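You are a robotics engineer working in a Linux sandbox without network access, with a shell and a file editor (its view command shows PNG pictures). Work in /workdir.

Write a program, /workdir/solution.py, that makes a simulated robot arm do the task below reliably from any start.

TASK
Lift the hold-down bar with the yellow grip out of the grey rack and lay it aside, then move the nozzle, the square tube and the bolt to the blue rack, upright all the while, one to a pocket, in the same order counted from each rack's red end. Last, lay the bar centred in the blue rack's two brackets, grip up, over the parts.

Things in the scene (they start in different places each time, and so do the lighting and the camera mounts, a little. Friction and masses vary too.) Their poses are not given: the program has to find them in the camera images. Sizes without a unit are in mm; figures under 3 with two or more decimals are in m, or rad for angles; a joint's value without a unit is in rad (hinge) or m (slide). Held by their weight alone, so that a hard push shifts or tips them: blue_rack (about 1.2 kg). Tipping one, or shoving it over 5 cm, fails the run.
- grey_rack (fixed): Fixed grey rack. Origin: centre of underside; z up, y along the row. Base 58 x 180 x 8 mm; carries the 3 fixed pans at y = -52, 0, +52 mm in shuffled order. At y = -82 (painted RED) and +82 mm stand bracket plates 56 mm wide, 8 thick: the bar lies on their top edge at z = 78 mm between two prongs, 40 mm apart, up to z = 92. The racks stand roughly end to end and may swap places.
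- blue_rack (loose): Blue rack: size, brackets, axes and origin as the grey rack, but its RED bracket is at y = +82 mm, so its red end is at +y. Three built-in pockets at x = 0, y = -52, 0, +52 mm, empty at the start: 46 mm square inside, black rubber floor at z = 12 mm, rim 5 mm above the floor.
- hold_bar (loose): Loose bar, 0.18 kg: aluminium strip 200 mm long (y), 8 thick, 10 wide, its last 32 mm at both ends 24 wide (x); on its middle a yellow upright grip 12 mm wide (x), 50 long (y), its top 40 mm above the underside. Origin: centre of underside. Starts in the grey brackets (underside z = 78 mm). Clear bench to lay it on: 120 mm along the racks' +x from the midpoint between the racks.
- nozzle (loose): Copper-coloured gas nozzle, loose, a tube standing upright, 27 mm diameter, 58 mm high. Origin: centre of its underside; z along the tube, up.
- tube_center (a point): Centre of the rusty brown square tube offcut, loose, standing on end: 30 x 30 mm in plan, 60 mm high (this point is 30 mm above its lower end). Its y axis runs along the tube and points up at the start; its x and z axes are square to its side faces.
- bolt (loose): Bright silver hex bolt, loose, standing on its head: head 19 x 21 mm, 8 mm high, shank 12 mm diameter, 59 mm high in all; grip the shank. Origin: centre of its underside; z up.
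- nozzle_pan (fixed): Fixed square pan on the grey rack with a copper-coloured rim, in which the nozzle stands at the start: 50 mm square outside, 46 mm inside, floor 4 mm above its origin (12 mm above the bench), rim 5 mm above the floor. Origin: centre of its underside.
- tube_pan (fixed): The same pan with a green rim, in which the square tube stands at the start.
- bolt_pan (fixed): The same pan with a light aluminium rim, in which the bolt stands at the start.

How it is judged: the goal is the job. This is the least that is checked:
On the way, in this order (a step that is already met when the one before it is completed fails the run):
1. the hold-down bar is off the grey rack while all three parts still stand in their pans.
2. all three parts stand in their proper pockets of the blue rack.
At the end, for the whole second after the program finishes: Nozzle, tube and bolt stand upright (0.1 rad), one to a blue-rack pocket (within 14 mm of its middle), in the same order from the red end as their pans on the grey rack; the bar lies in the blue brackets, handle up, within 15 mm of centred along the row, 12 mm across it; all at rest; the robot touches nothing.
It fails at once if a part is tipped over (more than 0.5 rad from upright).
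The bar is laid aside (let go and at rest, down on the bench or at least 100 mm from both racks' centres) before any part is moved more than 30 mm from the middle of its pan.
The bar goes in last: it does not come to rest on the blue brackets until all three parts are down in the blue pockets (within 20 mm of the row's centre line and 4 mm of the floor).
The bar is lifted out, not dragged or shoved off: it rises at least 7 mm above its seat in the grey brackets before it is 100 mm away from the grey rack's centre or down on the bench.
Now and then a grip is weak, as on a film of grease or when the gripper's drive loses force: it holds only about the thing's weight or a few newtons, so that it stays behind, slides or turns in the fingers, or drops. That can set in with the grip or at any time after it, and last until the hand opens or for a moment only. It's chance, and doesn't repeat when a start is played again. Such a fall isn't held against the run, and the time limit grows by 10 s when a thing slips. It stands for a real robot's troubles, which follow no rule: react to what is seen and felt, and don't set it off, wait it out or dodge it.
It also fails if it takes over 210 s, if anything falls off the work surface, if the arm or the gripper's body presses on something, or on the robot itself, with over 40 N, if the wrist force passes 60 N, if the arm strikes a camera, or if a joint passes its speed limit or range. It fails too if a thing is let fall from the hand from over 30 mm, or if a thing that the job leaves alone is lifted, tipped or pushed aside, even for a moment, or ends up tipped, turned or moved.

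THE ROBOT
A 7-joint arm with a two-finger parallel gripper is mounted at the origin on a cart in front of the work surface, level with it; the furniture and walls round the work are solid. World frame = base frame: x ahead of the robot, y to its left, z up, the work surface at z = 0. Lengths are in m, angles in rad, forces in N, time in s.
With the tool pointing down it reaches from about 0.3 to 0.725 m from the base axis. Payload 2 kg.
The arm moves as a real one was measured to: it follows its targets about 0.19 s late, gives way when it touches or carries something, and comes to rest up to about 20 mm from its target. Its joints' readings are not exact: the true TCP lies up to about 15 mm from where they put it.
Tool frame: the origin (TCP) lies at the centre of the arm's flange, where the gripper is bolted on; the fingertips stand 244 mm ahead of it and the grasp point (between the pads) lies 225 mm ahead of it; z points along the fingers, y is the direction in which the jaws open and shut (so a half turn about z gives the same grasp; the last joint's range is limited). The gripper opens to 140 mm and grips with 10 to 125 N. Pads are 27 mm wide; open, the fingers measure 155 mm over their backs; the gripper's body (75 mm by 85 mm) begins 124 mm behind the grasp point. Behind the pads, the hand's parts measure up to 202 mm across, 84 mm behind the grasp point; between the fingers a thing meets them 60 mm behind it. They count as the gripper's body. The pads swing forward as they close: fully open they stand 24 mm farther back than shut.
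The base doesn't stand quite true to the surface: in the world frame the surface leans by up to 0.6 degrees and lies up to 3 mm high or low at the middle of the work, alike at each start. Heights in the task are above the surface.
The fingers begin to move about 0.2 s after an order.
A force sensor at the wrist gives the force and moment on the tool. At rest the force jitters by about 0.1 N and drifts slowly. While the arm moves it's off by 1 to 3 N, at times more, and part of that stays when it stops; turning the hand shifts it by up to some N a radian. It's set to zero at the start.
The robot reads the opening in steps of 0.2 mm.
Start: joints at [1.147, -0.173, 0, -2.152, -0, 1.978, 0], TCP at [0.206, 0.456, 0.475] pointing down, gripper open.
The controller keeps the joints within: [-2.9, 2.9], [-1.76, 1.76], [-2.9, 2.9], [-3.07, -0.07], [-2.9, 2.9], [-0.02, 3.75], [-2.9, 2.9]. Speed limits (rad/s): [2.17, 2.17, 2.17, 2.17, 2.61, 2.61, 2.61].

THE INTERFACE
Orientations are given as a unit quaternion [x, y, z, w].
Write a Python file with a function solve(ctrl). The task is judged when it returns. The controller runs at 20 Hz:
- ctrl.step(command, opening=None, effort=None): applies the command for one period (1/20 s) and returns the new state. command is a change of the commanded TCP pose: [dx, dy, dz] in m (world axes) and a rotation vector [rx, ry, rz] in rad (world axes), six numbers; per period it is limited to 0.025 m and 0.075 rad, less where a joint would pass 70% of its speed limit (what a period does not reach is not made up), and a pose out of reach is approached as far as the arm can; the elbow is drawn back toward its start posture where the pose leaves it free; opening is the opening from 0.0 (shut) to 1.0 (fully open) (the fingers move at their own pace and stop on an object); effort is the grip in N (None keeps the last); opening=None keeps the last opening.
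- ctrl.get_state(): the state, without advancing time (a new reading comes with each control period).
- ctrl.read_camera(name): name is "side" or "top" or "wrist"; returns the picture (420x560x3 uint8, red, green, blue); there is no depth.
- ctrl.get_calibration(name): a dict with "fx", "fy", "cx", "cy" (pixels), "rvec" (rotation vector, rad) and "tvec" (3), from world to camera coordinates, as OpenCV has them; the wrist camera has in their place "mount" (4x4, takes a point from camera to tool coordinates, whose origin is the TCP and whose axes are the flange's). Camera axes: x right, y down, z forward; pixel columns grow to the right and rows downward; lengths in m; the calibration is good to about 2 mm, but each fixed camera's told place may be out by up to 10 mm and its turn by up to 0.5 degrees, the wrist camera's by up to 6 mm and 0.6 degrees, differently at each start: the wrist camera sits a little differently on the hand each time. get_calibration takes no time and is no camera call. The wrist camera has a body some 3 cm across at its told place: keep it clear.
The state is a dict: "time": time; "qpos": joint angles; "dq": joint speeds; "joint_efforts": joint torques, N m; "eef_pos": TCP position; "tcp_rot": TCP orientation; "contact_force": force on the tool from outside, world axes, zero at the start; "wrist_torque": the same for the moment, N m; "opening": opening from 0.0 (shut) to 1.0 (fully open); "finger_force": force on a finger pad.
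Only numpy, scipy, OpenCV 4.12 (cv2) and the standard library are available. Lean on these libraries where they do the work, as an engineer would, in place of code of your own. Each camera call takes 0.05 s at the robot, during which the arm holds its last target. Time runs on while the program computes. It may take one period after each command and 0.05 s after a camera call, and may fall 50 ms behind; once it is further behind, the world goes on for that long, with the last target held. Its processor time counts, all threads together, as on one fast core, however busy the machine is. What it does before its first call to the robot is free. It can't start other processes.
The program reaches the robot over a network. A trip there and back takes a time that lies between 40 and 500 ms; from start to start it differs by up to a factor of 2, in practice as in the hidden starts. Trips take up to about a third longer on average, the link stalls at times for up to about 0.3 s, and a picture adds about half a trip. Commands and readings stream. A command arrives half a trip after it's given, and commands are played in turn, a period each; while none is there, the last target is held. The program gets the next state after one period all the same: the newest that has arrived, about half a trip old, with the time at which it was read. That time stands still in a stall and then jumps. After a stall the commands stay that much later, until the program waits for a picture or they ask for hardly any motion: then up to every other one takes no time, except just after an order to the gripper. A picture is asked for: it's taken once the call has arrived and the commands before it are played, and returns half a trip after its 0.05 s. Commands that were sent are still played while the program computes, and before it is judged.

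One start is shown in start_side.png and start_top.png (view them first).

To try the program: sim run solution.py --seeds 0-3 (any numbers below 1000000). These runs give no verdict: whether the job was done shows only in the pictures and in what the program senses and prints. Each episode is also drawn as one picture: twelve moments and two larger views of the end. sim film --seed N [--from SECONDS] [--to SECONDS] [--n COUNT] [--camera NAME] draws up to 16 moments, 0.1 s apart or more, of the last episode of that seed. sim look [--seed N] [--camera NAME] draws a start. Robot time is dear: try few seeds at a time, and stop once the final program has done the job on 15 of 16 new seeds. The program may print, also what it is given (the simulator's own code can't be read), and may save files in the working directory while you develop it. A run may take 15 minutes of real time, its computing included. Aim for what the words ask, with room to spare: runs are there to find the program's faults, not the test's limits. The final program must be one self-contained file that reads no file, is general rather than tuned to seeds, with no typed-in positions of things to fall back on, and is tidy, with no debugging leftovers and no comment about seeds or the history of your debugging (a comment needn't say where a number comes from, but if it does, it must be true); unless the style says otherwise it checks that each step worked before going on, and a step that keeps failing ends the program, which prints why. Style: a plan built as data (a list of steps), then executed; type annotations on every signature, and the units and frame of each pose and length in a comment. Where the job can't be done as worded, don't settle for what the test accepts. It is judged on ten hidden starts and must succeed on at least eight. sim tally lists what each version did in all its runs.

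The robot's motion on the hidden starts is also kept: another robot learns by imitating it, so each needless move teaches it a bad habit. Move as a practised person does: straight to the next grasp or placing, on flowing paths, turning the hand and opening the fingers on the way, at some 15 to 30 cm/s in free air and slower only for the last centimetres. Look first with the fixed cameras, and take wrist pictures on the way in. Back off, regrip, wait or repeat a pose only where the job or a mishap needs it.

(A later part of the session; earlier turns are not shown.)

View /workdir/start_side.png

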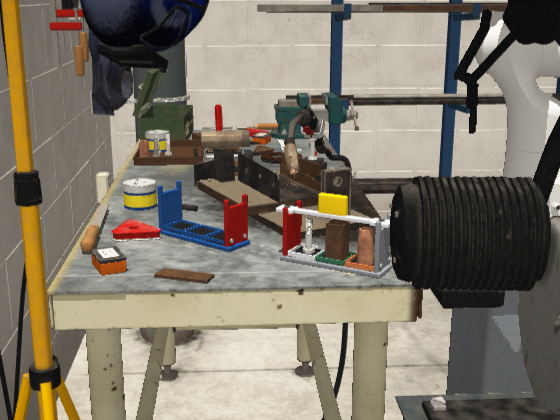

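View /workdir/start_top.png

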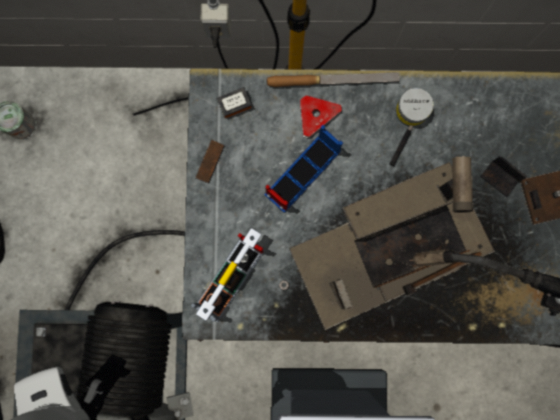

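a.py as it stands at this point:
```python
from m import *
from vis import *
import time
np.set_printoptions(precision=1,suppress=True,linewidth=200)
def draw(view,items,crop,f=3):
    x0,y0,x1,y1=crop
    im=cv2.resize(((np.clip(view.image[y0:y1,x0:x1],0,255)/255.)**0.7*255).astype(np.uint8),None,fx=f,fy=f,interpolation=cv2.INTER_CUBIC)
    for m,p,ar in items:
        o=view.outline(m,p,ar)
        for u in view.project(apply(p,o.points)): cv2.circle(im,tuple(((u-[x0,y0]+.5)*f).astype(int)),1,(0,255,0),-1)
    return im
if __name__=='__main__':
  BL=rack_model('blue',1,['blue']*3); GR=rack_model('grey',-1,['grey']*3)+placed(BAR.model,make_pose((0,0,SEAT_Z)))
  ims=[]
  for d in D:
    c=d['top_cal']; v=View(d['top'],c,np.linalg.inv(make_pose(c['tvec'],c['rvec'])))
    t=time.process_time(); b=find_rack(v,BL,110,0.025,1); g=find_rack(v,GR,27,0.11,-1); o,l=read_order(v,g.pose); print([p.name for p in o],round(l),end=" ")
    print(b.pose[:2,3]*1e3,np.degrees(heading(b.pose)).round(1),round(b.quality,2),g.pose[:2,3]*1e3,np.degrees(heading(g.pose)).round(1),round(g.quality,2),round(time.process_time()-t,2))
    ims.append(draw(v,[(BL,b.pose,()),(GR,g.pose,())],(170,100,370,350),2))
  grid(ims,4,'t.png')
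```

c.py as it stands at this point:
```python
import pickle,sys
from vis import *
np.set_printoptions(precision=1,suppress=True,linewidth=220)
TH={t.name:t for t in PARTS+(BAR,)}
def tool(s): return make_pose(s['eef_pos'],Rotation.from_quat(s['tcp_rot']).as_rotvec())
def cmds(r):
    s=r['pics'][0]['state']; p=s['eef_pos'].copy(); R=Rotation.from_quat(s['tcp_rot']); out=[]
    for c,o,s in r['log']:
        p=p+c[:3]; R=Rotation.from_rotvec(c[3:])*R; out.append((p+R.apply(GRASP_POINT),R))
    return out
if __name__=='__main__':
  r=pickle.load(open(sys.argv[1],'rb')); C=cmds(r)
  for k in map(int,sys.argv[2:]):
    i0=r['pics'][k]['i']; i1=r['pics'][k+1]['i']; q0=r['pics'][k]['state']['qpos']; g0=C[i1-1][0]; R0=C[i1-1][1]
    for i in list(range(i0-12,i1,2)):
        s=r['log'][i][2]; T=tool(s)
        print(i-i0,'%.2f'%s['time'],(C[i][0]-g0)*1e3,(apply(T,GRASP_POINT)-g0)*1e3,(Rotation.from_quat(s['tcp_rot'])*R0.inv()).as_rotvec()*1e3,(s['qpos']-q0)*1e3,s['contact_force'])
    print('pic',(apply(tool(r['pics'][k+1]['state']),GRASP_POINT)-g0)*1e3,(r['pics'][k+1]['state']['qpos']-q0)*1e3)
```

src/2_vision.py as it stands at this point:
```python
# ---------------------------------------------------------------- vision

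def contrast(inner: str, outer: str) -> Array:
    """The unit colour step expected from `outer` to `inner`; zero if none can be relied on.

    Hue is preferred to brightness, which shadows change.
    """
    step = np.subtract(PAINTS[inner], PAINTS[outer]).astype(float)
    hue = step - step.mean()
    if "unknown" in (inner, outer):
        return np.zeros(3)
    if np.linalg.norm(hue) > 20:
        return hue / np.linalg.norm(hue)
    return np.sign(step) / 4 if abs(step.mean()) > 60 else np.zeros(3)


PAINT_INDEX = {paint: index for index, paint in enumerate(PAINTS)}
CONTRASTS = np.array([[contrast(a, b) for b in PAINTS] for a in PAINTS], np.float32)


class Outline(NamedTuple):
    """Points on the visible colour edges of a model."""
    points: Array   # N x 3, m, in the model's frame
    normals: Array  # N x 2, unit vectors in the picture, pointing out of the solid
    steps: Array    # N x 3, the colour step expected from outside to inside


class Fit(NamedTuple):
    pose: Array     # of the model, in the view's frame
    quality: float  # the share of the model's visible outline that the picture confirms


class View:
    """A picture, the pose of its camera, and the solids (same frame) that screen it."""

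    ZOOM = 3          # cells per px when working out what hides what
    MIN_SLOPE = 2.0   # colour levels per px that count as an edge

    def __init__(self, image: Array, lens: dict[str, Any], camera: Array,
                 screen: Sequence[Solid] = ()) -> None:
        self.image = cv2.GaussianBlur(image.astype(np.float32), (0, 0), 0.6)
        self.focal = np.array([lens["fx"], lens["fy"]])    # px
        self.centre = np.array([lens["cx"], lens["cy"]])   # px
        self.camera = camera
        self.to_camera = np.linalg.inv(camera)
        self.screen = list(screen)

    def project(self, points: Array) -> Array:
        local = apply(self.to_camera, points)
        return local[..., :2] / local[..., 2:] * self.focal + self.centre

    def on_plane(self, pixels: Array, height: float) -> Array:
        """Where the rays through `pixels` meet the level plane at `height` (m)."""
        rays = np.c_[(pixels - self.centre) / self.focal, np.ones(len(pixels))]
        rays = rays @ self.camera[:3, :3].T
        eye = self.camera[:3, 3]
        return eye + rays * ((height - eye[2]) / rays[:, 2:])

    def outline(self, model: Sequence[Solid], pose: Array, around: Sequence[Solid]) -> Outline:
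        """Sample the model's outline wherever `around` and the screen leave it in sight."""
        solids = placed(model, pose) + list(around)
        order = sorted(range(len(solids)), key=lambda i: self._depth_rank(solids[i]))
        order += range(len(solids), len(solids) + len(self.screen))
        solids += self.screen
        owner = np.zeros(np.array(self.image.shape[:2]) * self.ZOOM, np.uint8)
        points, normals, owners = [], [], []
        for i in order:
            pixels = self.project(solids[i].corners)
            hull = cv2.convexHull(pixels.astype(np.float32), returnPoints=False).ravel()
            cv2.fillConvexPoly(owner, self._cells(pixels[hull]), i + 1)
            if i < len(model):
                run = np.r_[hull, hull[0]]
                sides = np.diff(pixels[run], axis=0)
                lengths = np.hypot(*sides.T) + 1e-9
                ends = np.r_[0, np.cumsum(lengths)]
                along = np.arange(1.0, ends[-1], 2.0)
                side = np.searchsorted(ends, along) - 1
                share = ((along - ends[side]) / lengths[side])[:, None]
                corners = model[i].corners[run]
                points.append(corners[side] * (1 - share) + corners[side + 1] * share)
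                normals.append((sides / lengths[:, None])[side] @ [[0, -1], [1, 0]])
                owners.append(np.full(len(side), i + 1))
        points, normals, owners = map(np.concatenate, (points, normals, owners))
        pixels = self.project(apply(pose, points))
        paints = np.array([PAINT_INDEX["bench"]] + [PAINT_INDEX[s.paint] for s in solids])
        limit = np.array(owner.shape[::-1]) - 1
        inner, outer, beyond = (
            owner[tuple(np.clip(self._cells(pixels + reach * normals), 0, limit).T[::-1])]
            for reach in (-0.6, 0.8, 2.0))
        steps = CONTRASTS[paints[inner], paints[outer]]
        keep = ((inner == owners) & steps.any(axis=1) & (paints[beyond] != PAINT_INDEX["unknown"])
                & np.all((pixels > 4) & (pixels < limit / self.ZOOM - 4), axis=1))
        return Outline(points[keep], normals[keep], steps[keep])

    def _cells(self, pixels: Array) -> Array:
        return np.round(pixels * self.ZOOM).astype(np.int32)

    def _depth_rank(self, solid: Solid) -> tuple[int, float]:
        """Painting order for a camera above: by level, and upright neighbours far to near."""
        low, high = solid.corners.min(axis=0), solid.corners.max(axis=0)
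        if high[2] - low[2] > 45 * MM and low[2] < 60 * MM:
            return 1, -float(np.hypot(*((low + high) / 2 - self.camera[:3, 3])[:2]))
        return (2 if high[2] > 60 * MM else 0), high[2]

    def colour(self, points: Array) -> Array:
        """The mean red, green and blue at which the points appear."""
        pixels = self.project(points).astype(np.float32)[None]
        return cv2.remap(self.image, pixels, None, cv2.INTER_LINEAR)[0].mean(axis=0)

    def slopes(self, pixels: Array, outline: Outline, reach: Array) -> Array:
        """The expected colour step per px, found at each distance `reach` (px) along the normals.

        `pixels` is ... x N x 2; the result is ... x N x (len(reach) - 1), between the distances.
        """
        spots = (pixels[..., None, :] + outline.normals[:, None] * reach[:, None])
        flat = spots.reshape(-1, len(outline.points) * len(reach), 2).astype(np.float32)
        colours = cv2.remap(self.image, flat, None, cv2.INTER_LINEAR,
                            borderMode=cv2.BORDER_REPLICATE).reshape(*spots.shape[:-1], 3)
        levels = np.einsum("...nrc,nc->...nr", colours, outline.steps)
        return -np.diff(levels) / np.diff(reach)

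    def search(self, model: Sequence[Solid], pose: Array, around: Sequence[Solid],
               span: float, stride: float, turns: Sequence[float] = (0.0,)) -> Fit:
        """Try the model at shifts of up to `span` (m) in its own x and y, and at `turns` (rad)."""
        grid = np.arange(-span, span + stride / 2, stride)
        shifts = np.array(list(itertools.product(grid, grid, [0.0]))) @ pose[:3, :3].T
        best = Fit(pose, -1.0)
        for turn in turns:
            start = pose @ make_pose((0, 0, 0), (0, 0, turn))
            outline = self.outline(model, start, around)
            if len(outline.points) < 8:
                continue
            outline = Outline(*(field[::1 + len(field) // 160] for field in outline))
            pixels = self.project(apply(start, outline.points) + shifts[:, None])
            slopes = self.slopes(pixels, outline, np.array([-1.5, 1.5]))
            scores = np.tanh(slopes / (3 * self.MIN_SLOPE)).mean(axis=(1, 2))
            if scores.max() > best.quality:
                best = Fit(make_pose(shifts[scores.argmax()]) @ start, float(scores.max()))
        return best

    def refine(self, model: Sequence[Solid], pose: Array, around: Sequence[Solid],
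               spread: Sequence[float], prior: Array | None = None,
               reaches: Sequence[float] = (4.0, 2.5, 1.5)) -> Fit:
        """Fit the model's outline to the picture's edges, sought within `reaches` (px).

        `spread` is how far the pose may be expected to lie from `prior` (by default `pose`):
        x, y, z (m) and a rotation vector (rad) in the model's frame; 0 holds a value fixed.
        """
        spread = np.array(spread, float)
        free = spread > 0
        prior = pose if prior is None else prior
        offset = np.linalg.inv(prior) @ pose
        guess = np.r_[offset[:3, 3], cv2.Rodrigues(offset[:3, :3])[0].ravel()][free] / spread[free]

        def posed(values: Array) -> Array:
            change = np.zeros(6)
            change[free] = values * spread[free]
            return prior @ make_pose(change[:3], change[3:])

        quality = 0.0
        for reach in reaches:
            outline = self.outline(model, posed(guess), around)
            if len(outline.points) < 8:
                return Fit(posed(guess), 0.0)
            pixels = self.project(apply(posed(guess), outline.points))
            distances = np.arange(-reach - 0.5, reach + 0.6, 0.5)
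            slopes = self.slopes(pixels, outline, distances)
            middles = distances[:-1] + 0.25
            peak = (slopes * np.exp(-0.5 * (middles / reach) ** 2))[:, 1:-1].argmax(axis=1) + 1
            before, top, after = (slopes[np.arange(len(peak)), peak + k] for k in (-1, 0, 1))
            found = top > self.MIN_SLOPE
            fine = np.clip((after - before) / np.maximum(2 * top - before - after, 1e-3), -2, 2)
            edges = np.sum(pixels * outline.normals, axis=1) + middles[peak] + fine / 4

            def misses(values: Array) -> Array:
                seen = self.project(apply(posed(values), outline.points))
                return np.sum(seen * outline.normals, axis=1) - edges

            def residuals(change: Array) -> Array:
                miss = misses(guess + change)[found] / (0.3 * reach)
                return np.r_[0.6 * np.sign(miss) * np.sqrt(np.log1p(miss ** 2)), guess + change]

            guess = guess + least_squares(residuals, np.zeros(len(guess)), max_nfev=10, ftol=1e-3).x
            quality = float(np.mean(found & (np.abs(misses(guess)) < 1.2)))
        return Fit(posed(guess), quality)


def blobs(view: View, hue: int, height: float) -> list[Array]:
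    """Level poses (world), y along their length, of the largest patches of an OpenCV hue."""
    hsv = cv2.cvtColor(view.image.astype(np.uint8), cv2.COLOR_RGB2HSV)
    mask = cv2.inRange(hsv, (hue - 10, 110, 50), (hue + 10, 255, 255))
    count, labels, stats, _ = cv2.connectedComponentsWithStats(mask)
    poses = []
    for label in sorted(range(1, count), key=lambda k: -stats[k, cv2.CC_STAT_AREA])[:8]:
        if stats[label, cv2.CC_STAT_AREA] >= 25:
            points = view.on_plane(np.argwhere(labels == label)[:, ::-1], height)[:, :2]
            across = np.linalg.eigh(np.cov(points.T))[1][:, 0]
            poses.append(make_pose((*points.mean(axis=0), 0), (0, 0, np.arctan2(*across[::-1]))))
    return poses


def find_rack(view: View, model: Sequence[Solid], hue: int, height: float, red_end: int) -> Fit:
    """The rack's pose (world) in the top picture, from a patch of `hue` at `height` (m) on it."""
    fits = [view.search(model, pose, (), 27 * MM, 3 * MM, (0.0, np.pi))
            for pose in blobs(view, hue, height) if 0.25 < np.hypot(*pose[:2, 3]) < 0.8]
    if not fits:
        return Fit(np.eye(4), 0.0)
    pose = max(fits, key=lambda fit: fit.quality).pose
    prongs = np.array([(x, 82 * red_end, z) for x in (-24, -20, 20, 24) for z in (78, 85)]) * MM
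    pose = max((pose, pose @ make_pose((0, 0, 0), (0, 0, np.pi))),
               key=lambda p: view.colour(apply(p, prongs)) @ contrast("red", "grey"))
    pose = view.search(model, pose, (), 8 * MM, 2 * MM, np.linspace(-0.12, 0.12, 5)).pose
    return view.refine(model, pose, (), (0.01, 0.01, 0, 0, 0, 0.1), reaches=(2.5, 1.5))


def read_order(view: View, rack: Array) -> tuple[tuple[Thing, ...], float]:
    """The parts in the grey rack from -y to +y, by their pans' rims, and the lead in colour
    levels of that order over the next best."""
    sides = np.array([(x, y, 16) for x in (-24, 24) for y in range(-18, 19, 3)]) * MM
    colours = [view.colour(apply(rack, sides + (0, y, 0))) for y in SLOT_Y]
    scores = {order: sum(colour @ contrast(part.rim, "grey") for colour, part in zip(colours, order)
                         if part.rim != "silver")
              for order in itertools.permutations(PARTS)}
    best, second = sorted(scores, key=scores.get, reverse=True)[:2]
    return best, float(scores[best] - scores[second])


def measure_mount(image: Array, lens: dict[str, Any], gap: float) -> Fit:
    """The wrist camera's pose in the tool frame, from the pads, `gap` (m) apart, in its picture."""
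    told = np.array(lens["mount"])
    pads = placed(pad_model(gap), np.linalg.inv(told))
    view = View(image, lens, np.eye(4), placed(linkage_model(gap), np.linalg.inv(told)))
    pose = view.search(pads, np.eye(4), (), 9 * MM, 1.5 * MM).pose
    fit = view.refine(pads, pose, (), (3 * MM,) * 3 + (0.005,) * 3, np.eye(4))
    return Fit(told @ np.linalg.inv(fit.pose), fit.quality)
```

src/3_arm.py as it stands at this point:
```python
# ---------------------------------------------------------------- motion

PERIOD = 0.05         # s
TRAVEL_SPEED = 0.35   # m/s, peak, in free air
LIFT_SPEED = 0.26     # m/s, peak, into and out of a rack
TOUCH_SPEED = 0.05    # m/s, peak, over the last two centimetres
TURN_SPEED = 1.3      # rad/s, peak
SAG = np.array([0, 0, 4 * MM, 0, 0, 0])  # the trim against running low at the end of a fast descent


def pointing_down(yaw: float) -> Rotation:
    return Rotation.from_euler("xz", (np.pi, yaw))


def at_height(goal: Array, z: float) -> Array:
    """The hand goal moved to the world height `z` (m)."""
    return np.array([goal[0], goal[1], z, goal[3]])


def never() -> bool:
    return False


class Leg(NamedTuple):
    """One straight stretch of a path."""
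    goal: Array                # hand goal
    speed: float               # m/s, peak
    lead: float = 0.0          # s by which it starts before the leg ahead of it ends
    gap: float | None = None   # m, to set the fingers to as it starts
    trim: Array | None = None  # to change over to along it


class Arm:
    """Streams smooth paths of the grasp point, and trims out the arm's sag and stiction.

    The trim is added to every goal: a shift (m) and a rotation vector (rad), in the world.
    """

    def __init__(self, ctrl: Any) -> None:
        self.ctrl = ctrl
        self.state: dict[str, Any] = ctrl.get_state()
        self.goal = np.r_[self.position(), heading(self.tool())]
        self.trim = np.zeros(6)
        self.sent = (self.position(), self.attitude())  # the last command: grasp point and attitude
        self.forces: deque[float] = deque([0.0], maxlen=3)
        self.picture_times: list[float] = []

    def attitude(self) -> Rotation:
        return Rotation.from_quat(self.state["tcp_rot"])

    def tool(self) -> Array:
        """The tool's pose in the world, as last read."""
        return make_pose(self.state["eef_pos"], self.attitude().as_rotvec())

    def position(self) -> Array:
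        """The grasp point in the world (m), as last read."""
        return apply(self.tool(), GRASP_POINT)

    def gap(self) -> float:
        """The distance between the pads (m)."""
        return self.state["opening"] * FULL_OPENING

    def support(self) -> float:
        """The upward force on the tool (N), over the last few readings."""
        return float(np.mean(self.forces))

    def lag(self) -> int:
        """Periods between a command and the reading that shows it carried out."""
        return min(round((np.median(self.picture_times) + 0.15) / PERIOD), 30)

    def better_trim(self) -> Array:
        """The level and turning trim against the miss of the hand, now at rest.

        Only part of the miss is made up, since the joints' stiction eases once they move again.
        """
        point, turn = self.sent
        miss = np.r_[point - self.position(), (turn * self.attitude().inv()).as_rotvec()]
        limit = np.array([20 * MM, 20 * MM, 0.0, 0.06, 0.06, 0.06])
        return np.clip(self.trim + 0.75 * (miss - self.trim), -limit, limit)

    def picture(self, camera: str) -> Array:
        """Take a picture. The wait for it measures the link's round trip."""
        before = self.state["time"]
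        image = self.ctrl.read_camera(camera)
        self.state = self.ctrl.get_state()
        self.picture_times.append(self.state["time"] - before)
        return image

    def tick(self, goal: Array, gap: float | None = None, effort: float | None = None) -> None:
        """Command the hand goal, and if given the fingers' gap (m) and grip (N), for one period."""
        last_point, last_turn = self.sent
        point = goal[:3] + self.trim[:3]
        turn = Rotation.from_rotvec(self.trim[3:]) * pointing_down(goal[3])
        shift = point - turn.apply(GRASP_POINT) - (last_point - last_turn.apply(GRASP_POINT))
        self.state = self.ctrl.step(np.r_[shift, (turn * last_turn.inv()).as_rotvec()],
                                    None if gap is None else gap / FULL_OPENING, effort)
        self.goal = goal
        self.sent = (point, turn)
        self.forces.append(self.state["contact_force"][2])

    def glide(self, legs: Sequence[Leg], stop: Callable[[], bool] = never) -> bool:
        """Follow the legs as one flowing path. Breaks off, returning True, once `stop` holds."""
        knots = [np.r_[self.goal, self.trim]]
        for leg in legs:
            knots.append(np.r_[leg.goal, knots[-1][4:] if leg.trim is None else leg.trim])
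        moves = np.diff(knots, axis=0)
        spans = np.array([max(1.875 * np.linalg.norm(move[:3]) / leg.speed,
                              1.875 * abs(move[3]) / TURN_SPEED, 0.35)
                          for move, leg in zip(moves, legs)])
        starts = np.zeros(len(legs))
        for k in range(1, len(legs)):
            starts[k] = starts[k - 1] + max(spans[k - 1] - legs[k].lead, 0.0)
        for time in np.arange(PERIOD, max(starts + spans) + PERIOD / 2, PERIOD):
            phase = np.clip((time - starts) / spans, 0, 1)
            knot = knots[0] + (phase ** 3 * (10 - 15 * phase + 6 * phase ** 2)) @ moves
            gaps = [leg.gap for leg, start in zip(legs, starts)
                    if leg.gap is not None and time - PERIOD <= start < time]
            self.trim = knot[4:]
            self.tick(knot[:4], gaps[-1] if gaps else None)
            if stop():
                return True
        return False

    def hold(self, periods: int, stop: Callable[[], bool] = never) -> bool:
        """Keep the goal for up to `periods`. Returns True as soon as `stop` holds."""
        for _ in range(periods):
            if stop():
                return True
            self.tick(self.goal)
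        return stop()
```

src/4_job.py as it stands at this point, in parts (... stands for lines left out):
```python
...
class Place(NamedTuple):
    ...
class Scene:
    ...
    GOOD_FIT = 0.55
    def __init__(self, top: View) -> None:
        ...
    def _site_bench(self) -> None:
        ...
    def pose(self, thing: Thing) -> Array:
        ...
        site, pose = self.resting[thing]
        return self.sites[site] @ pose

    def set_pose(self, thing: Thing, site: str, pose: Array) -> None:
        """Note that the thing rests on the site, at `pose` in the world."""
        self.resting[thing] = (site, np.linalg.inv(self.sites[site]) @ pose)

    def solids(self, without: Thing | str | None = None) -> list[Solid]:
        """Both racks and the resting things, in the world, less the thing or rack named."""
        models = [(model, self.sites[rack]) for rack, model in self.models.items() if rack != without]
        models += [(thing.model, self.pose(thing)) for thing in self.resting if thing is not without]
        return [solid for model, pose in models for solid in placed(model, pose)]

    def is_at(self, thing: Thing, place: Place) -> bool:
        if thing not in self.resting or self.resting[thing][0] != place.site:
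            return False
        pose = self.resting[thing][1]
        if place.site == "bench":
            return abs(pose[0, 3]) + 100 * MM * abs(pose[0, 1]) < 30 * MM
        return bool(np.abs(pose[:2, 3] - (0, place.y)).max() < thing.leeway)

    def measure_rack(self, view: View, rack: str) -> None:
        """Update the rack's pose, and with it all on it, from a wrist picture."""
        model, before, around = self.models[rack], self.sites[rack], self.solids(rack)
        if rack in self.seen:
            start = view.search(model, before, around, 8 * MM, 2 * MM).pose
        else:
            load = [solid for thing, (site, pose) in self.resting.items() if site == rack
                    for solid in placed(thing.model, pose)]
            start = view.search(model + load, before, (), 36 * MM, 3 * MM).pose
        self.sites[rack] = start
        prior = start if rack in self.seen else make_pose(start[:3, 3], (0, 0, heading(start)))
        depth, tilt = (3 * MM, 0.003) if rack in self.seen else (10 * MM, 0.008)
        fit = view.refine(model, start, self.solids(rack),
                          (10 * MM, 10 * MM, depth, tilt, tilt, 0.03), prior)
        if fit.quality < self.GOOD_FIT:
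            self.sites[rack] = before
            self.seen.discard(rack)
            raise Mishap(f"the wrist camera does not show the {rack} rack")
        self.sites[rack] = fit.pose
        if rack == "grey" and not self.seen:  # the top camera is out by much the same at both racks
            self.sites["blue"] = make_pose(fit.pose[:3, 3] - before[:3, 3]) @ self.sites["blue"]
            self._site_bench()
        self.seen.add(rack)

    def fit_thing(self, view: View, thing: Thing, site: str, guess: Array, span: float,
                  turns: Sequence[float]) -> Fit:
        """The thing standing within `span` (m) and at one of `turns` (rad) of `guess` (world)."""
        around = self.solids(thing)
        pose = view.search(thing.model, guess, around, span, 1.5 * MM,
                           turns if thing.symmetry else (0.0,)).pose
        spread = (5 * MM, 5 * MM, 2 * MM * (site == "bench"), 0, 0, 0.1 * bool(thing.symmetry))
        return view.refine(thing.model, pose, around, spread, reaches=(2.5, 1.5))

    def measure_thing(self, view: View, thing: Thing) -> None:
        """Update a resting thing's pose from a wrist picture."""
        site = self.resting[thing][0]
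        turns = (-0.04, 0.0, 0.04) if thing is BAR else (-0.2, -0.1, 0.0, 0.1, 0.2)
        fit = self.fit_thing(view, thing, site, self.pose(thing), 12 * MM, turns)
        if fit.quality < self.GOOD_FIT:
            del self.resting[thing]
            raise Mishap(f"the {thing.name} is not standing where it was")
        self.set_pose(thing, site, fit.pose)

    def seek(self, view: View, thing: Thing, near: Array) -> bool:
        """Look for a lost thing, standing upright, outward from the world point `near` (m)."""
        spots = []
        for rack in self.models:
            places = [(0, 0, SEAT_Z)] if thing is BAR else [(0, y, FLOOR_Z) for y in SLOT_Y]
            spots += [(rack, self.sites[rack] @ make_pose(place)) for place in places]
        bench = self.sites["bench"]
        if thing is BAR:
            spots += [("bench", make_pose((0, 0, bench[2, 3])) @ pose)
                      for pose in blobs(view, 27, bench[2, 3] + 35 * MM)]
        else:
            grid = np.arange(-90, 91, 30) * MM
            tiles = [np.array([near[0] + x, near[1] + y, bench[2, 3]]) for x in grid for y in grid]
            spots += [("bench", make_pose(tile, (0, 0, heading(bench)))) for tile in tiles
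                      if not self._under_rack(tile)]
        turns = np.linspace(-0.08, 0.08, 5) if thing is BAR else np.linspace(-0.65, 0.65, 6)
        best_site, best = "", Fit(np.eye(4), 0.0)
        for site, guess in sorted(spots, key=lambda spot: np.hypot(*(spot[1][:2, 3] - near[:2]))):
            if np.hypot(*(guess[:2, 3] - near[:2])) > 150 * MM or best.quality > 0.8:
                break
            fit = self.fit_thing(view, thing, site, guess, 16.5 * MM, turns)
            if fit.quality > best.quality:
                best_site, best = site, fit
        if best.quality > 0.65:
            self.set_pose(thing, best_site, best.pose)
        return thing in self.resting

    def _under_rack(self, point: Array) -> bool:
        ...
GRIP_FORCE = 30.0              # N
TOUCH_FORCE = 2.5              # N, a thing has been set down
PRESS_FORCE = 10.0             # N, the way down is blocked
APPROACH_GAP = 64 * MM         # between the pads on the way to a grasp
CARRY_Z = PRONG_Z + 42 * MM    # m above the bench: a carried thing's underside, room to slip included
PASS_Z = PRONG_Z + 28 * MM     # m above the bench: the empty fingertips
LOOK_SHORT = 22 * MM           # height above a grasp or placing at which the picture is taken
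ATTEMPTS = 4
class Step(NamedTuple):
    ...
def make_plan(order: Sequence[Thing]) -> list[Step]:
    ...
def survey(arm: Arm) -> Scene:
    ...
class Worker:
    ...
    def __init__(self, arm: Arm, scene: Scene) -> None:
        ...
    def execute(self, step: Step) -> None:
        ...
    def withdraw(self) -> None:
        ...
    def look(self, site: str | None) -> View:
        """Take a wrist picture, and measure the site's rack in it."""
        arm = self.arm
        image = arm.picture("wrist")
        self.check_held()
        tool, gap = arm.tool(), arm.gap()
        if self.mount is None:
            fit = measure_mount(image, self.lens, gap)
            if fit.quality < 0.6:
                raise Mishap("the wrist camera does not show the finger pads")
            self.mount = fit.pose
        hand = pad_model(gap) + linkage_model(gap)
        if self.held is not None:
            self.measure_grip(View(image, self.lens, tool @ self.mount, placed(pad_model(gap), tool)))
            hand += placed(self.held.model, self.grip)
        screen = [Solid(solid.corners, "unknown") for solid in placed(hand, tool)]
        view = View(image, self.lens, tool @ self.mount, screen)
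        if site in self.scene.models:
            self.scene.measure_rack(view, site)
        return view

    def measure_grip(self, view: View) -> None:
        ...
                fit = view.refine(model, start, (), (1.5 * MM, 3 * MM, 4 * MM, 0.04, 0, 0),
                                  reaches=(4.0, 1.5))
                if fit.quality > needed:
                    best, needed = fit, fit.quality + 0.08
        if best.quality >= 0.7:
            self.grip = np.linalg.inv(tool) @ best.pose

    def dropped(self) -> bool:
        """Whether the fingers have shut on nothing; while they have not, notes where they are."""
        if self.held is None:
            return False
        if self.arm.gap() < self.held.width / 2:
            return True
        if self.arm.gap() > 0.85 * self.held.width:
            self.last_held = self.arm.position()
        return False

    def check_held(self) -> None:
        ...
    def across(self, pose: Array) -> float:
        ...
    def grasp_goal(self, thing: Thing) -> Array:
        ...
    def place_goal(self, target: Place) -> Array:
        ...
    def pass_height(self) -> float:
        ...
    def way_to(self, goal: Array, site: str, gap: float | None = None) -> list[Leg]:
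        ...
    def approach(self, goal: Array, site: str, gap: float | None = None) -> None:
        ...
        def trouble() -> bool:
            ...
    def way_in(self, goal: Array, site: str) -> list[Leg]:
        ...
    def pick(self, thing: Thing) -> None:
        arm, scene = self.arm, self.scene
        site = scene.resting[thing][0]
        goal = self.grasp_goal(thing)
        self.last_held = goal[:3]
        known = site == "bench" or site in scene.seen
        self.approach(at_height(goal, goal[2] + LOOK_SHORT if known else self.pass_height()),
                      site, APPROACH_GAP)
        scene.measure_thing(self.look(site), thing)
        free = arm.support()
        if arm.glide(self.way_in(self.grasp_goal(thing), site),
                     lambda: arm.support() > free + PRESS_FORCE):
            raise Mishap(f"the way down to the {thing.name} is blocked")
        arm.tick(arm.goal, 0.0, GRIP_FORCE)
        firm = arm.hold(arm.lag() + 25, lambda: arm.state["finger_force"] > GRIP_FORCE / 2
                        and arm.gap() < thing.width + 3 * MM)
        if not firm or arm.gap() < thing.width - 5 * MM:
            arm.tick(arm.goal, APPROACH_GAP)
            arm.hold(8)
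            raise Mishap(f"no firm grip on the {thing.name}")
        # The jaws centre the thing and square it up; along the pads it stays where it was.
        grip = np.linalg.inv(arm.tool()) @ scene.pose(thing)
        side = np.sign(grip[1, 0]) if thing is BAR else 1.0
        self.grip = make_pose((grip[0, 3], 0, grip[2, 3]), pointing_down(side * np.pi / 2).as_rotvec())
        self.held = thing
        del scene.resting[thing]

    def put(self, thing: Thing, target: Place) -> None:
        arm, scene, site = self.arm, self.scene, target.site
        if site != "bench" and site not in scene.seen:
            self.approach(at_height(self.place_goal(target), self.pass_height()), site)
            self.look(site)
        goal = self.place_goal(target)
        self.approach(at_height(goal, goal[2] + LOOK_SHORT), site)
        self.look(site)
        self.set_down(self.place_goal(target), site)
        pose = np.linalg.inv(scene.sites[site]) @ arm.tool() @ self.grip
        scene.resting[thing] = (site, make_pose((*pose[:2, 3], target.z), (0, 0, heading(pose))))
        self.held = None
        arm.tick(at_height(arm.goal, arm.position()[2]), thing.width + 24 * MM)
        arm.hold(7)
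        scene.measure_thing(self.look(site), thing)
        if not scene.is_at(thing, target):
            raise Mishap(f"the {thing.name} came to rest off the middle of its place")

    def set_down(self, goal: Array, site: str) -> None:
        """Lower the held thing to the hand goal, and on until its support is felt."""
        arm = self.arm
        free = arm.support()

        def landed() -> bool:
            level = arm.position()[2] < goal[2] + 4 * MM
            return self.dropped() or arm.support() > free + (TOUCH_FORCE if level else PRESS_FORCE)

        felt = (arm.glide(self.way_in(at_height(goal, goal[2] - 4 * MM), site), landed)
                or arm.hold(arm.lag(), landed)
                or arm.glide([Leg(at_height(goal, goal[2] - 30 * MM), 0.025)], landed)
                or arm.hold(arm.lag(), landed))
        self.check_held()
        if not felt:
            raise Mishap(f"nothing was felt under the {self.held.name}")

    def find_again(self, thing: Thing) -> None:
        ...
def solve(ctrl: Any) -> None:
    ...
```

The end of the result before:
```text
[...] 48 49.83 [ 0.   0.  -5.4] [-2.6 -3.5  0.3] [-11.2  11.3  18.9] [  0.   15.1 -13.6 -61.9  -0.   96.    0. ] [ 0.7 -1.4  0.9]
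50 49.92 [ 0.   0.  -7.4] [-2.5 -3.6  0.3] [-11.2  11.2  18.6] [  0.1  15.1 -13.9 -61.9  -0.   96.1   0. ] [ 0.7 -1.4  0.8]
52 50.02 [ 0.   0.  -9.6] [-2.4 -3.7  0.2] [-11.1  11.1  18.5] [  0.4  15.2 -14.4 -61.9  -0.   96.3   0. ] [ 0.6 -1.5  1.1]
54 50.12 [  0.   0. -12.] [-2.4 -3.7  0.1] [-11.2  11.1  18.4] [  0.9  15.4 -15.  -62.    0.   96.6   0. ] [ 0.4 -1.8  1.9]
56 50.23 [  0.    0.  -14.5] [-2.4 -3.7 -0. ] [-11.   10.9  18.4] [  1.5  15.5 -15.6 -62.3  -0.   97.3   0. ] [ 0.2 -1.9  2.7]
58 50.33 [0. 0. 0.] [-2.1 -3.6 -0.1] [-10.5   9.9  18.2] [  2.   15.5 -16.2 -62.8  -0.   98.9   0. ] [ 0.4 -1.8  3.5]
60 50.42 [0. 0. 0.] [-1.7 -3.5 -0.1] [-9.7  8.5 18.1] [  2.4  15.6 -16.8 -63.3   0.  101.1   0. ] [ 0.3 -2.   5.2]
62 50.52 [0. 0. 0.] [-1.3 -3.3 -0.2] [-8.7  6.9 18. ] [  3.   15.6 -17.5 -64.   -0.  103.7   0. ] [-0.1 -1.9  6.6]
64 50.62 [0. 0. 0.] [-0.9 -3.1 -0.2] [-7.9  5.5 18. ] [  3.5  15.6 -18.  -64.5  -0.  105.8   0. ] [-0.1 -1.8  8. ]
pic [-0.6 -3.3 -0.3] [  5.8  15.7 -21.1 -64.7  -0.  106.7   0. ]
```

```bash
cd /workdir; python3 - <<'E'
def sub(s,a,b):
    assert a in s,a
    return s.replace(a,b)
s=open('src/2_vision.py').read()
s=sub(s,'''CONTRASTS = np.array([[contrast(a, b) for b in PAINTS] for a in PAINTS], np.float32)
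''','''CONTRASTS = np.array([[contrast(a, b) for b in PAINTS] for a in PAINTS], np.float32)
TINTS = np.array([contrast(paint, "grey") * (paint in ("copper", "rust", "yellow"))
                  for paint in PAINTS], np.float32)
''')
s=sub(s,'''from outside to inside
''','''from outside to inside
    tints: Array    # N x 3, the hue that must show just inside; zero if any will do
''')
s=sub(s,"return Outline(points[keep], normals[keep], steps[keep])","return Outline(points[keep], normals[keep], steps[keep], TINTS[paints[inner[keep]]])")
a=s.index("    def colour("); b=s.index("    def search(")
s=s[:a]+'''    def sample(self, pixels: Array) -> Array:
        """The colours (... x N x 3) at `pixels` (... x N x 2)."""
        flat = pixels.reshape(-1, pixels.shape[-2], 2).astype(np.float32)
        rows = [cv2.remap(self.image, flat[k:k + 30000], None, cv2.INTER_LINEAR,
                          borderMode=cv2.BORDER_REPLICATE) for k in range(0, len(flat), 30000)]
        return np.concatenate(rows).reshape(*pixels.shape[:-1], 3)

    def colour(self, points: Array) -> Array:
        """The mean red, green and blue at which the points appear."""
        return self.sample(self.project(points)).mean(axis=0)

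    def level(self, pixels: Array, outline: Outline, out: Array | float) -> Array:
        """The colour along each expected step, `out` (px) outside the outline at `pixels`."""
        return np.einsum("...nc,nc->...n", self.sample(pixels + out * outline.normals), outline.steps)

    def tinted(self, pixels: Array, outline: Outline) -> Array:
        """Whether the solid's own hue shows just inside the outline at `pixels`."""
        inside = self.sample(pixels - 1.5 * outline.normals)
        return (np.einsum("...nc,nc->...n", inside, outline.tints) > 6) | ~outline.tints.any(axis=1)

'''+s[b:]
s=sub(s,'''        flat = pixels.reshape(-1, pixels.shape[-2], 2).astype(np.float32)
        rows = [cv2.remap(self.image, flat[k:k + 30000], None, cv2.INTER_LINEAR,
                          borderMode=cv2.BORDER_REPLICATE) for k in range(0, len(flat), 30000)]
        return np.concatenate(rows).reshape(*pixels.shape[:-1], 3)
''','''        rows = pixels.reshape(-1, pixels.shape[-2], 2).astype(np.float32)
        colours = cv2.remap(self.image, rows, None, cv2.INTER_LINEAR, borderMode=cv2.BORDER_REPLICATE)
        return colours.reshape(*pixels.shape[:-1], 3)
''')
s=sub(s,'''            slopes = self.slopes(pixels, outline, np.array([-1.5, 1.5]))
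            scores = np.tanh(slopes / (3 * self.MIN_SLOPE)).mean(axis=(1, 2))
''','''            slopes = (self.level(pixels, outline, -1.5) - self.level(pixels, outline, 1.5)) / 3
            scores = np.mean(np.tanh(slopes / (3 * self.MIN_SLOPE)) * self.tinted(pixels, outline), 1)
''')
s=sub(s,"slopes = self.slopes(pixels, outline, distances)","slopes = -np.diff(self.level(pixels, outline, distances[:, None, None]).T) / 0.5")
s=sub(s,"found = top > self.MIN_SLOPE\n","found = ((top > self.MIN_SLOPE)\n                     & self.tinted(pixels + middles[peak, None] * outline.normals, outline))\n")
open('src/2_vision.py','w').write(s)

s=open('src/1_head.py').read()
s=sub(s,'''def wrap(''','''def lean(pose: Array) -> float:
    """The angle between the pose's z axis and the outer frame's (rad)."""
    return float(np.arccos(np.clip(pose[2, 2], -1, 1)))


def levelled(pose: Array, z: float) -> Array:
    """The pose stood upright, at the height `z` (m) in the outer frame."""
    return make_pose((pose[0, 3], pose[1, 3], z), (0, 0, heading(pose)))


def wrap(''')
open('src/1_head.py','w').write(s)

s=open('src/3_arm.py').read()
s=sub(s,"self.trim + 0.75 * (miss - self.trim)","0.8 * miss")
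open('src/3_arm.py','w').write(s)

s=open('src/4_job.py').read()
s=sub(s,"make_pose(start[:3, 3], (0, 0, heading(start)))","levelled(start, start[2, 3])")
s=sub(s,'''        return bool(np.abs(pose[:2, 3] - (0, place.y)).max() < thing.leeway)''','''        return lean(pose) < 0.08 and np.abs(pose[:2, 3] - (0, place.y)).max() < thing.leeway''')
a=s.index("    def fit_thing("); b=s.index("    def seek(")
s=s[:a]+'''    def fit_thing(self, view: View, thing: Thing, site: str, guess: Array, span: float,
                  turns: Sequence[float]) -> Fit:
        """The thing within `span` (m) and at one of `turns` (rad) of the upright `guess` (world).

        A part in a rack may also be leaning, with one edge up on the rim.
        """
        model, around = thing.model, self.solids(thing)
        spread = np.array([5 * MM, 5 * MM, 0, 0, 0, 0.1 * bool(thing.symmetry)])
        pose = view.search(model, guess, around, span, 1.5 * MM,
                           turns if thing.symmetry else (0.0,)).pose
        best = view.refine(model, pose, around, spread, reaches=(2.5, 1.5))
        needed = best.quality + 0.12
        if thing is not BAR and site != "bench" and best.quality < 0.85:
            for x, y in ((1, 0), (-1, 0), (0, 1), (0, -1)):
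                leaning = guess @ make_pose((0, 0, 2.5 * MM), (0.19 * x, 0.19 * y, 0))
                pose = view.search(model, leaning, around, span, 1.5 * MM).pose
                fit = view.refine(model, pose, around, spread + (0, 0, 0, 0.04, 0.04, 0),
                                  reaches=(2.5, 1.5))
                if fit.quality > needed:
                    best, needed = fit, fit.quality
        return best

    def measure_thing(self, view: View, thing: Thing) -> None:
        """Update a resting thing's pose from a wrist picture, or forget it if it is not there."""
        site, pose = self.resting.pop(thing)
        height = pose[2, 3] if site == "bench" else SEAT_Z if thing is BAR else FLOOR_Z
        turns = (-0.04, 0.0, 0.04) if thing is BAR else (-0.2, -0.1, 0.0, 0.1, 0.2)
        fit = self.fit_thing(view, thing, site, self.sites[site] @ levelled(pose, height),
                             12 * MM, turns)
        if fit.quality < self.GOOD_FIT:
            raise Mishap(f"the {thing.name} is not standing where it was")
        self.set_pose(thing, site, fit.pose)

'''+s[b:]
s=sub(s,"around = thing.model, self.solids(thing)","around = thing.model, self.solids()")
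s=sub(s,'''    def solids(self, without: Thing | str | None = None) -> list[Solid]:
        """Both racks and the resting things, in the world, less the thing or rack named."""''','''    def solids(self, without: str = "") -> list[Solid]:
        """The racks, less the one named, and the resting things, in the world."""''')
s=sub(s," for thing in self.resting if thing is not without]"," for thing in self.resting]")
s=sub(s,"> 150 * MM or best.quality > 0.8:","> 120 * MM or best.quality > 0.85:")
s=sub(s,"if best.quality > 0.65:",'if best.quality > (0.75 if best_site == "bench" else 0.65):')
a=s.index("        hand = pad_model(gap)"); b=s.index("    def dropped")
s=s[:a]+'''        camera = tool @ self.mount
        hand = pad_model(gap) + linkage_model(gap)
        screen = hand + (placed(self.held.model, self.grip) if self.held else [])
        view = View(image, self.lens, camera,
                    [Solid(solid.corners, "unknown") for solid in placed(screen, tool)])
        if site in self.scene.models:
            self.scene.measure_rack(view, site)
        if self.held is not None:
            screen = hand if self.held is BAR else pad_model(gap)
            self.measure_grip(View(image, self.lens, camera, placed(screen, tool)))
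        return view

    def measure_grip(self, view: View) -> None:
        """Follow the held thing if it has slid between the pads, or the bar if it has swung."""
        tool, model, around = self.arm.tool(), self.held.model, self.scene.solids()
        best = view.refine(model, tool @ self.grip, around, (1.5 * MM, 3 * MM, 0.5 * MM, 0.01, 0, 0),
                           reaches=(5.0, 2.5, 1.5))
        if best.quality < 0.7:
            pivot, needed = make_pose((0, 0, self.held.grasp_z)), max(best.quality + 0.15, 0.7)
            swings = (0, -0.12, 0.12, -0.25, 0.25) if self.held is BAR else (0,)
            for swing, slide in itertools.product(swings, np.arange(0, 41, 8) * MM):
                start = (tool @ self.grip @ pivot @ make_pose((0, 0, -slide), (swing, 0, 0))
                         @ np.linalg.inv(pivot))
                spread = (1.5 * MM, 3 * MM, 4 * MM, 0.04 if self.held is BAR else 0.01, 0, 0)
                fit = view.refine(model, start, around, spread, reaches=(4.0, 1.5))
                if fit.quality > needed:
                    best, needed = fit, fit.quality + 0.05
        if best.quality >= 0.7:
            self.grip = np.linalg.inv(tool) @ best.pose

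'''+s[b:]
s=sub(s,'''        self.grip = make_pose((grip[0, 3], 0, grip[2, 3]), pointing_down(side * np.pi / 2).as_rotvec())
''','''        self.grip = (make_pose((grip[0, 3], 0, grip[2, 3]), (0, -np.arcsin(grip[0, 2]), 0))
                     @ make_pose((0, 0, 0), pointing_down(side * np.pi / 2).as_rotvec()))
''')
s=sub(s,'''        scene.resting[thing] = (site, make_pose((*pose[:2, 3], target.z), (0, 0, heading(pose))))
''','''        scene.resting[thing] = (site, levelled(pose, np.clip(pose[2, 3], -4 * MM, 4 * MM)
                                               if site == "bench" else target.z))
''')
s=sub(s,"level = arm.position()[2] < goal[2] + 4 * MM","level = self.held is not BAR or arm.position()[2] < goal[2] + 7 * MM")
s=sub(s,'''        """Lower the held thing to the hand goal, and on until its support is felt."""''','''        """Lower the held thing to the hand goal, and on until its support is felt.

        A bar that touches too early is pressed on a little, in case it hangs askew.
        """''')
open('src/4_job.py','w').write(s)
E
cat src/[1-4]_*.py > vis.py
cat > f.py <<'E'
from c import *
import time,types
def scene_of(r,p):
    sc=Scene.__new__(Scene); sc.order=[TH[n] for n in p['order']]
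    sc.models={'blue':rack_model('blue',1,['blue']*3),'grey':rack_model('grey',-1,[t.rim for t in sc.order])}
    sc.sites=dict(p['frames']); sc.resting={TH[n]:w for n,w in p['where'].items()}; sc.seen={'grey','blue'}; return sc
QS=[]; _r=View.refine
def rr(s,*a,**k):
    f=_r(s,*a,**k); QS.append(round(f.quality,2)); return f
View.refine=rr
def worker(r,p):
    w=Worker.__new__(Worker); w.scene=scene_of(r,p); w.lens=r['cal']['wrist']; w.mount=p['mount']; w.held=p['held'] and TH[p['held'][0]]; w.grip=p['held'] and p['held'][2]
    w.arm=Arm.__new__(Arm); w.arm.state=p['state']; w.arm.picture=lambda n:p['im']; return w
if __name__=='__main__':
 for f in sys.argv[1:]:
  r=pickle.load(open(f,'rb')); print(f)
  for k,p in enumerate(r['pics'][1:],1):
    w=worker(r,p); QS.clear(); t=time.process_time(); v=w.look(p['frame']); qs=list(QS)
    if w.held:
        d=(w.grip-p['held'][2])[:3,3]*1e3
        if len(qs)>2 or qs[-1]<.8 or abs(d).max()>3.5: print(k,'held',w.held.name,qs[:2],max(qs[1:]+[0]),d,'%.2f'%(time.process_time()-t))
    else:
        pos=w.arm.position(); th=min(w.scene.resting,key=lambda t:np.linalg.norm(w.scene.pose(t)[:3,3]+[0,0,.03]-pos)); QS.clear()
        try: w.scene.measure_thing(v,th); P=w.scene.resting[th][1]
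        except Mishap as m: print(k,m,QS); continue
        if QS[0]<.85 or lean(P)>.05: print(k,'rest',th.name,QS,P[:3,3]*1e3,'lean %.2f'%lean(P),'%.2f'%(time.process_time()-t))
E
python3 f.py $(ls -t data/r*.pkl | head -9)
cat > g.py <<'E'
from f import *
r=pickle.load(open(sys.argv[1],'rb'))
for k in map(int,sys.argv[3:]):
    p=r['pics'][k]; w=worker(r,p); th=TH[sys.argv[2]]; w.scene.resting.pop(th,None); v=w.look(p['frame']); QS.clear(); t=time.process_time()
    ok=w.scene.seek(v,th,w.arm.position()); print(k,ok,ok and (w.scene.resting[th][0],w.scene.resting[th][1][:3,3]*1e3,lean(w.scene.resting[th][1])),max(QS),len(QS),time.process_time()-t)
E
python3 g.py data/r5705098763.pkl tube 7 8 9 11; python3 g.py data/r5705098763.pkl nozzle 9 11;  python3 g.py data/r5705098763.pkl bolt 9 11; python3 a.py
```

```text
data/r5726290348.pkl
16 rest bar [0.82] [ 5.1  1.8 78. ] lean 0.00 0.04
data/r5705098763.pkl
2 held bar [0.69, 0.9] 0.91 [0.2 0.3 9.4] 0.26
3 rest bar [0.73] [-0.8  1.4  0. ] lean 0.00 0.02
5 held tube [0.95, 0.83] 0.83 [-3.7 -0.9  0.4] 0.03
8 rest tube [0.64, 0.33, 0.62, 0.48, 0.11] [ 3.7 48.5 12. ] lean 0.00 0.08
9 the bar is not standing where it was [0.0]
10 the tube is not standing where it was [0.03]
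12 the tube is not standing where it was [0.0, 0.0, 0.0, 0.0, 0.0]
data/r5642825107.pkl
2 held bar [0.63, 0.89] 0.9 [-0.9  0.6  8.8] 0.26
3 rest bar [0.8] [-1.   0.9  0. ] lean 0.00 0.02
9 held bolt [0.97, 0.79] 0.79 [-1.9  0.2  0.1] 0.03
data/r5642564121.pkl
2 held bar [0.64, 0.89] 0.89 [-2.2  0.1 10.8] 0.24
3 rest bar [0.7] [-0.6  0.8  0. ] lean 0.00 0.02
7 rest tube [0.74, 0.53, 0.94, 0.36, 0.34] [ 1.  55.8 15.3] lean 0.16 0.08
9 held bolt [0.92, 0.76] 0.76 [-1.9 -0.1  0.1] 0.03
15 held bar [0.96, 0.69] 0.77 [0. 0. 0.] 0.29
16 rest bar [0.74] [ 0.3 -5.7 78. ] lean 0.00 0.04
data/r5640101885.pkl
1 rest bar [0.81] [-3.1  7.7 78. ] lean 0.00 0.04
13 rest tube [0.74, 0.7, 0.77, 0.65, 0.49] [  4.6 -49.9  12. ] lean 0.00 0.10
16 rest bar [0.84] [ 2.6  2.8 78. ] lean 0.00 0.04
data/r5638977237.pkl
16 rest bar [0.84] [ 4.9  3.3 78. ] lean 0.00 0.03
data/r5461648431.pkl
2 rest tube [0.82, 0.66, 0.52, 0.73, 0.46] [ 1.4 -0.3 12. ] lean 0.00 0.08
9 rest nozzle [0.84, 0.57, 0.9, 0.45, 0.38] [ 2.6 50.2 12. ] lean 0.00 0.07
13 rest bolt [0.83, 0.82, 0.81, 0.65, 0.71] [ 0.  50.5 12. ] lean 0.00 0.08
data/r5438450152.pkl
10 rest nozzle [0.78, 0.6, 0.92, 0.46, 0.37] [ 3.3  2.3 14.5] lean 0.16 0.08
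11 rest bolt [0.8, 0.61, 0.78, 0.52, 0.73] [-3.5 53.1 12. ] lean 0.00 0.08
15 held bar [0.96, 0.77] 0.77 [-0.7 -0.2 -0.4] 0.03
data/r5433388177.pkl
9 held bolt [0.97, 0.71] 0.71 [-2.7  0.7  0.1] 0.03
7 True ('blue', array([ 4. , 63.1, 12. ]), 0.0) 0.91 1 0.03967372000000002
8 True ('blue', array([ 3. , 46.3, 12. ]), 1.4901161193847656e-08) 0.79 49 1.1377036489999997
9 True ('blue', array([ 3.1, 37.8, 17.2]), 0.2204447368074463) 1.0 5 0.07426685999999982
11 True ('blue', array([ 3.5, 48.9, 12. ]), 0.0) 0.89 49 1.0853724199999997
9 False False 0.44 49 0.42752011
11 False False 0.4 49 0.41595329000000003
9 False False 0.72 49 0.40988373
11 True ('bench', array([-221.9,   98. ,    0. ]), 0.0) 0.85 49 0.42282308000000013
['nozzle', 'tube', 'bolt'] 13 [414.1 284.9] 52.9 0.98 [617.   99.5] 64.2 0.86 0.11
['tube', 'bolt', 'nozzle'] 10 [417.5 249.1] 60.5 1.0 [646.7  70. ] 48.4 0.68 0.1
['tube', 'nozzle', 'bolt'] 9 [648.5 103.9] 45.7 0.99 [416.7 246.8] 46.6 0.96 0.11
['nozzle', 'bolt', 'tube'] 12 [399.  232.4] 48.0 0.98 [614.4  77.8] 57.2 0.89 0.08
['bolt', 'nozzle', 'tube'] 15 [630.4  86.9] 47.8 0.98 [435.  255.7] 46.0 0.9 0.13
['tube', 'bolt', 'nozzle'] 14 [434.5 267. ] 45.3 0.94 [610.2  82.6] 50.3 0.85 0.09
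['tube', 'nozzle', 'bolt'] 12 [660.   93.4] 51.8 0.99 [421.2 241.6] 52.3 0.97 0.11
['nozzle', 'bolt', 'tube'] 9 [428.7 269.8] 61.9 0.99 [628.7 109.6] 48.7 0.84 0.11
['tube', 'nozzle', 'bolt'] 11 [653.   79.6] 52.2 0.99 [410.9 270. ] 60.6 0.79 0.12
['tube', 'nozzle', 'bolt'] 12 [449.3 247.5] 63.3 0.99 [655.9 113.8] 60.7 0.78 0.12
['bolt', 'nozzle', 'tube'] 10 [634.3  76. ] 61.8 0.99 [442.7 242.3] 47.3 0.81 0.13
['bolt', 'tube', 'nozzle'] 11 [605.  110.8] 47.4 0.99 [389.7 251. ] 44.9 0.9 0.12
```

```bash
cd /workdir; cat > h.py <<'E'
from f import *
from a import draw,grid
ims=[]
for a in sys.argv[1:]:
    f,k=a.split(':'); r=pickle.load(open('data/r%s.pkl'%f,'rb')); p=r['pics'][int(k)]; w=worker(r,p); v=w.look(p['frame']); sc=w.scene
    if w.held:
        T=w.arm.tool(); g=p['state']['opening']*.14; v=View(p['im'],w.lens,T@w.mount,placed(pad_model(g)+linkage_model(g),T)); items=[(w.held.model,T@p['held'][2],sc.solids())]
    else:
        pos=w.arm.position(); th=min(sc.resting,key=lambda t:np.linalg.norm(sc.pose(t)[:3,3]+[0,0,.03]-pos)); P=sc.pose(th); sc.resting.pop(th)
        items=[(th.model,P,sc.solids())]
        if p['frame']!='bench': items.append((sc.models[p['frame']],sc.sites[p['frame']],sc.solids(p['frame'])+placed(th.model,P)))
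    ims.append(draw(v,items,(205,90,325,370),3))
grid(ims,len(ims),'w.png')
E
python3 h.py 5642564121:2 5642564121:15 5642564121:7 5438450152:10 5640101885:13
```

View /workdir/w.png

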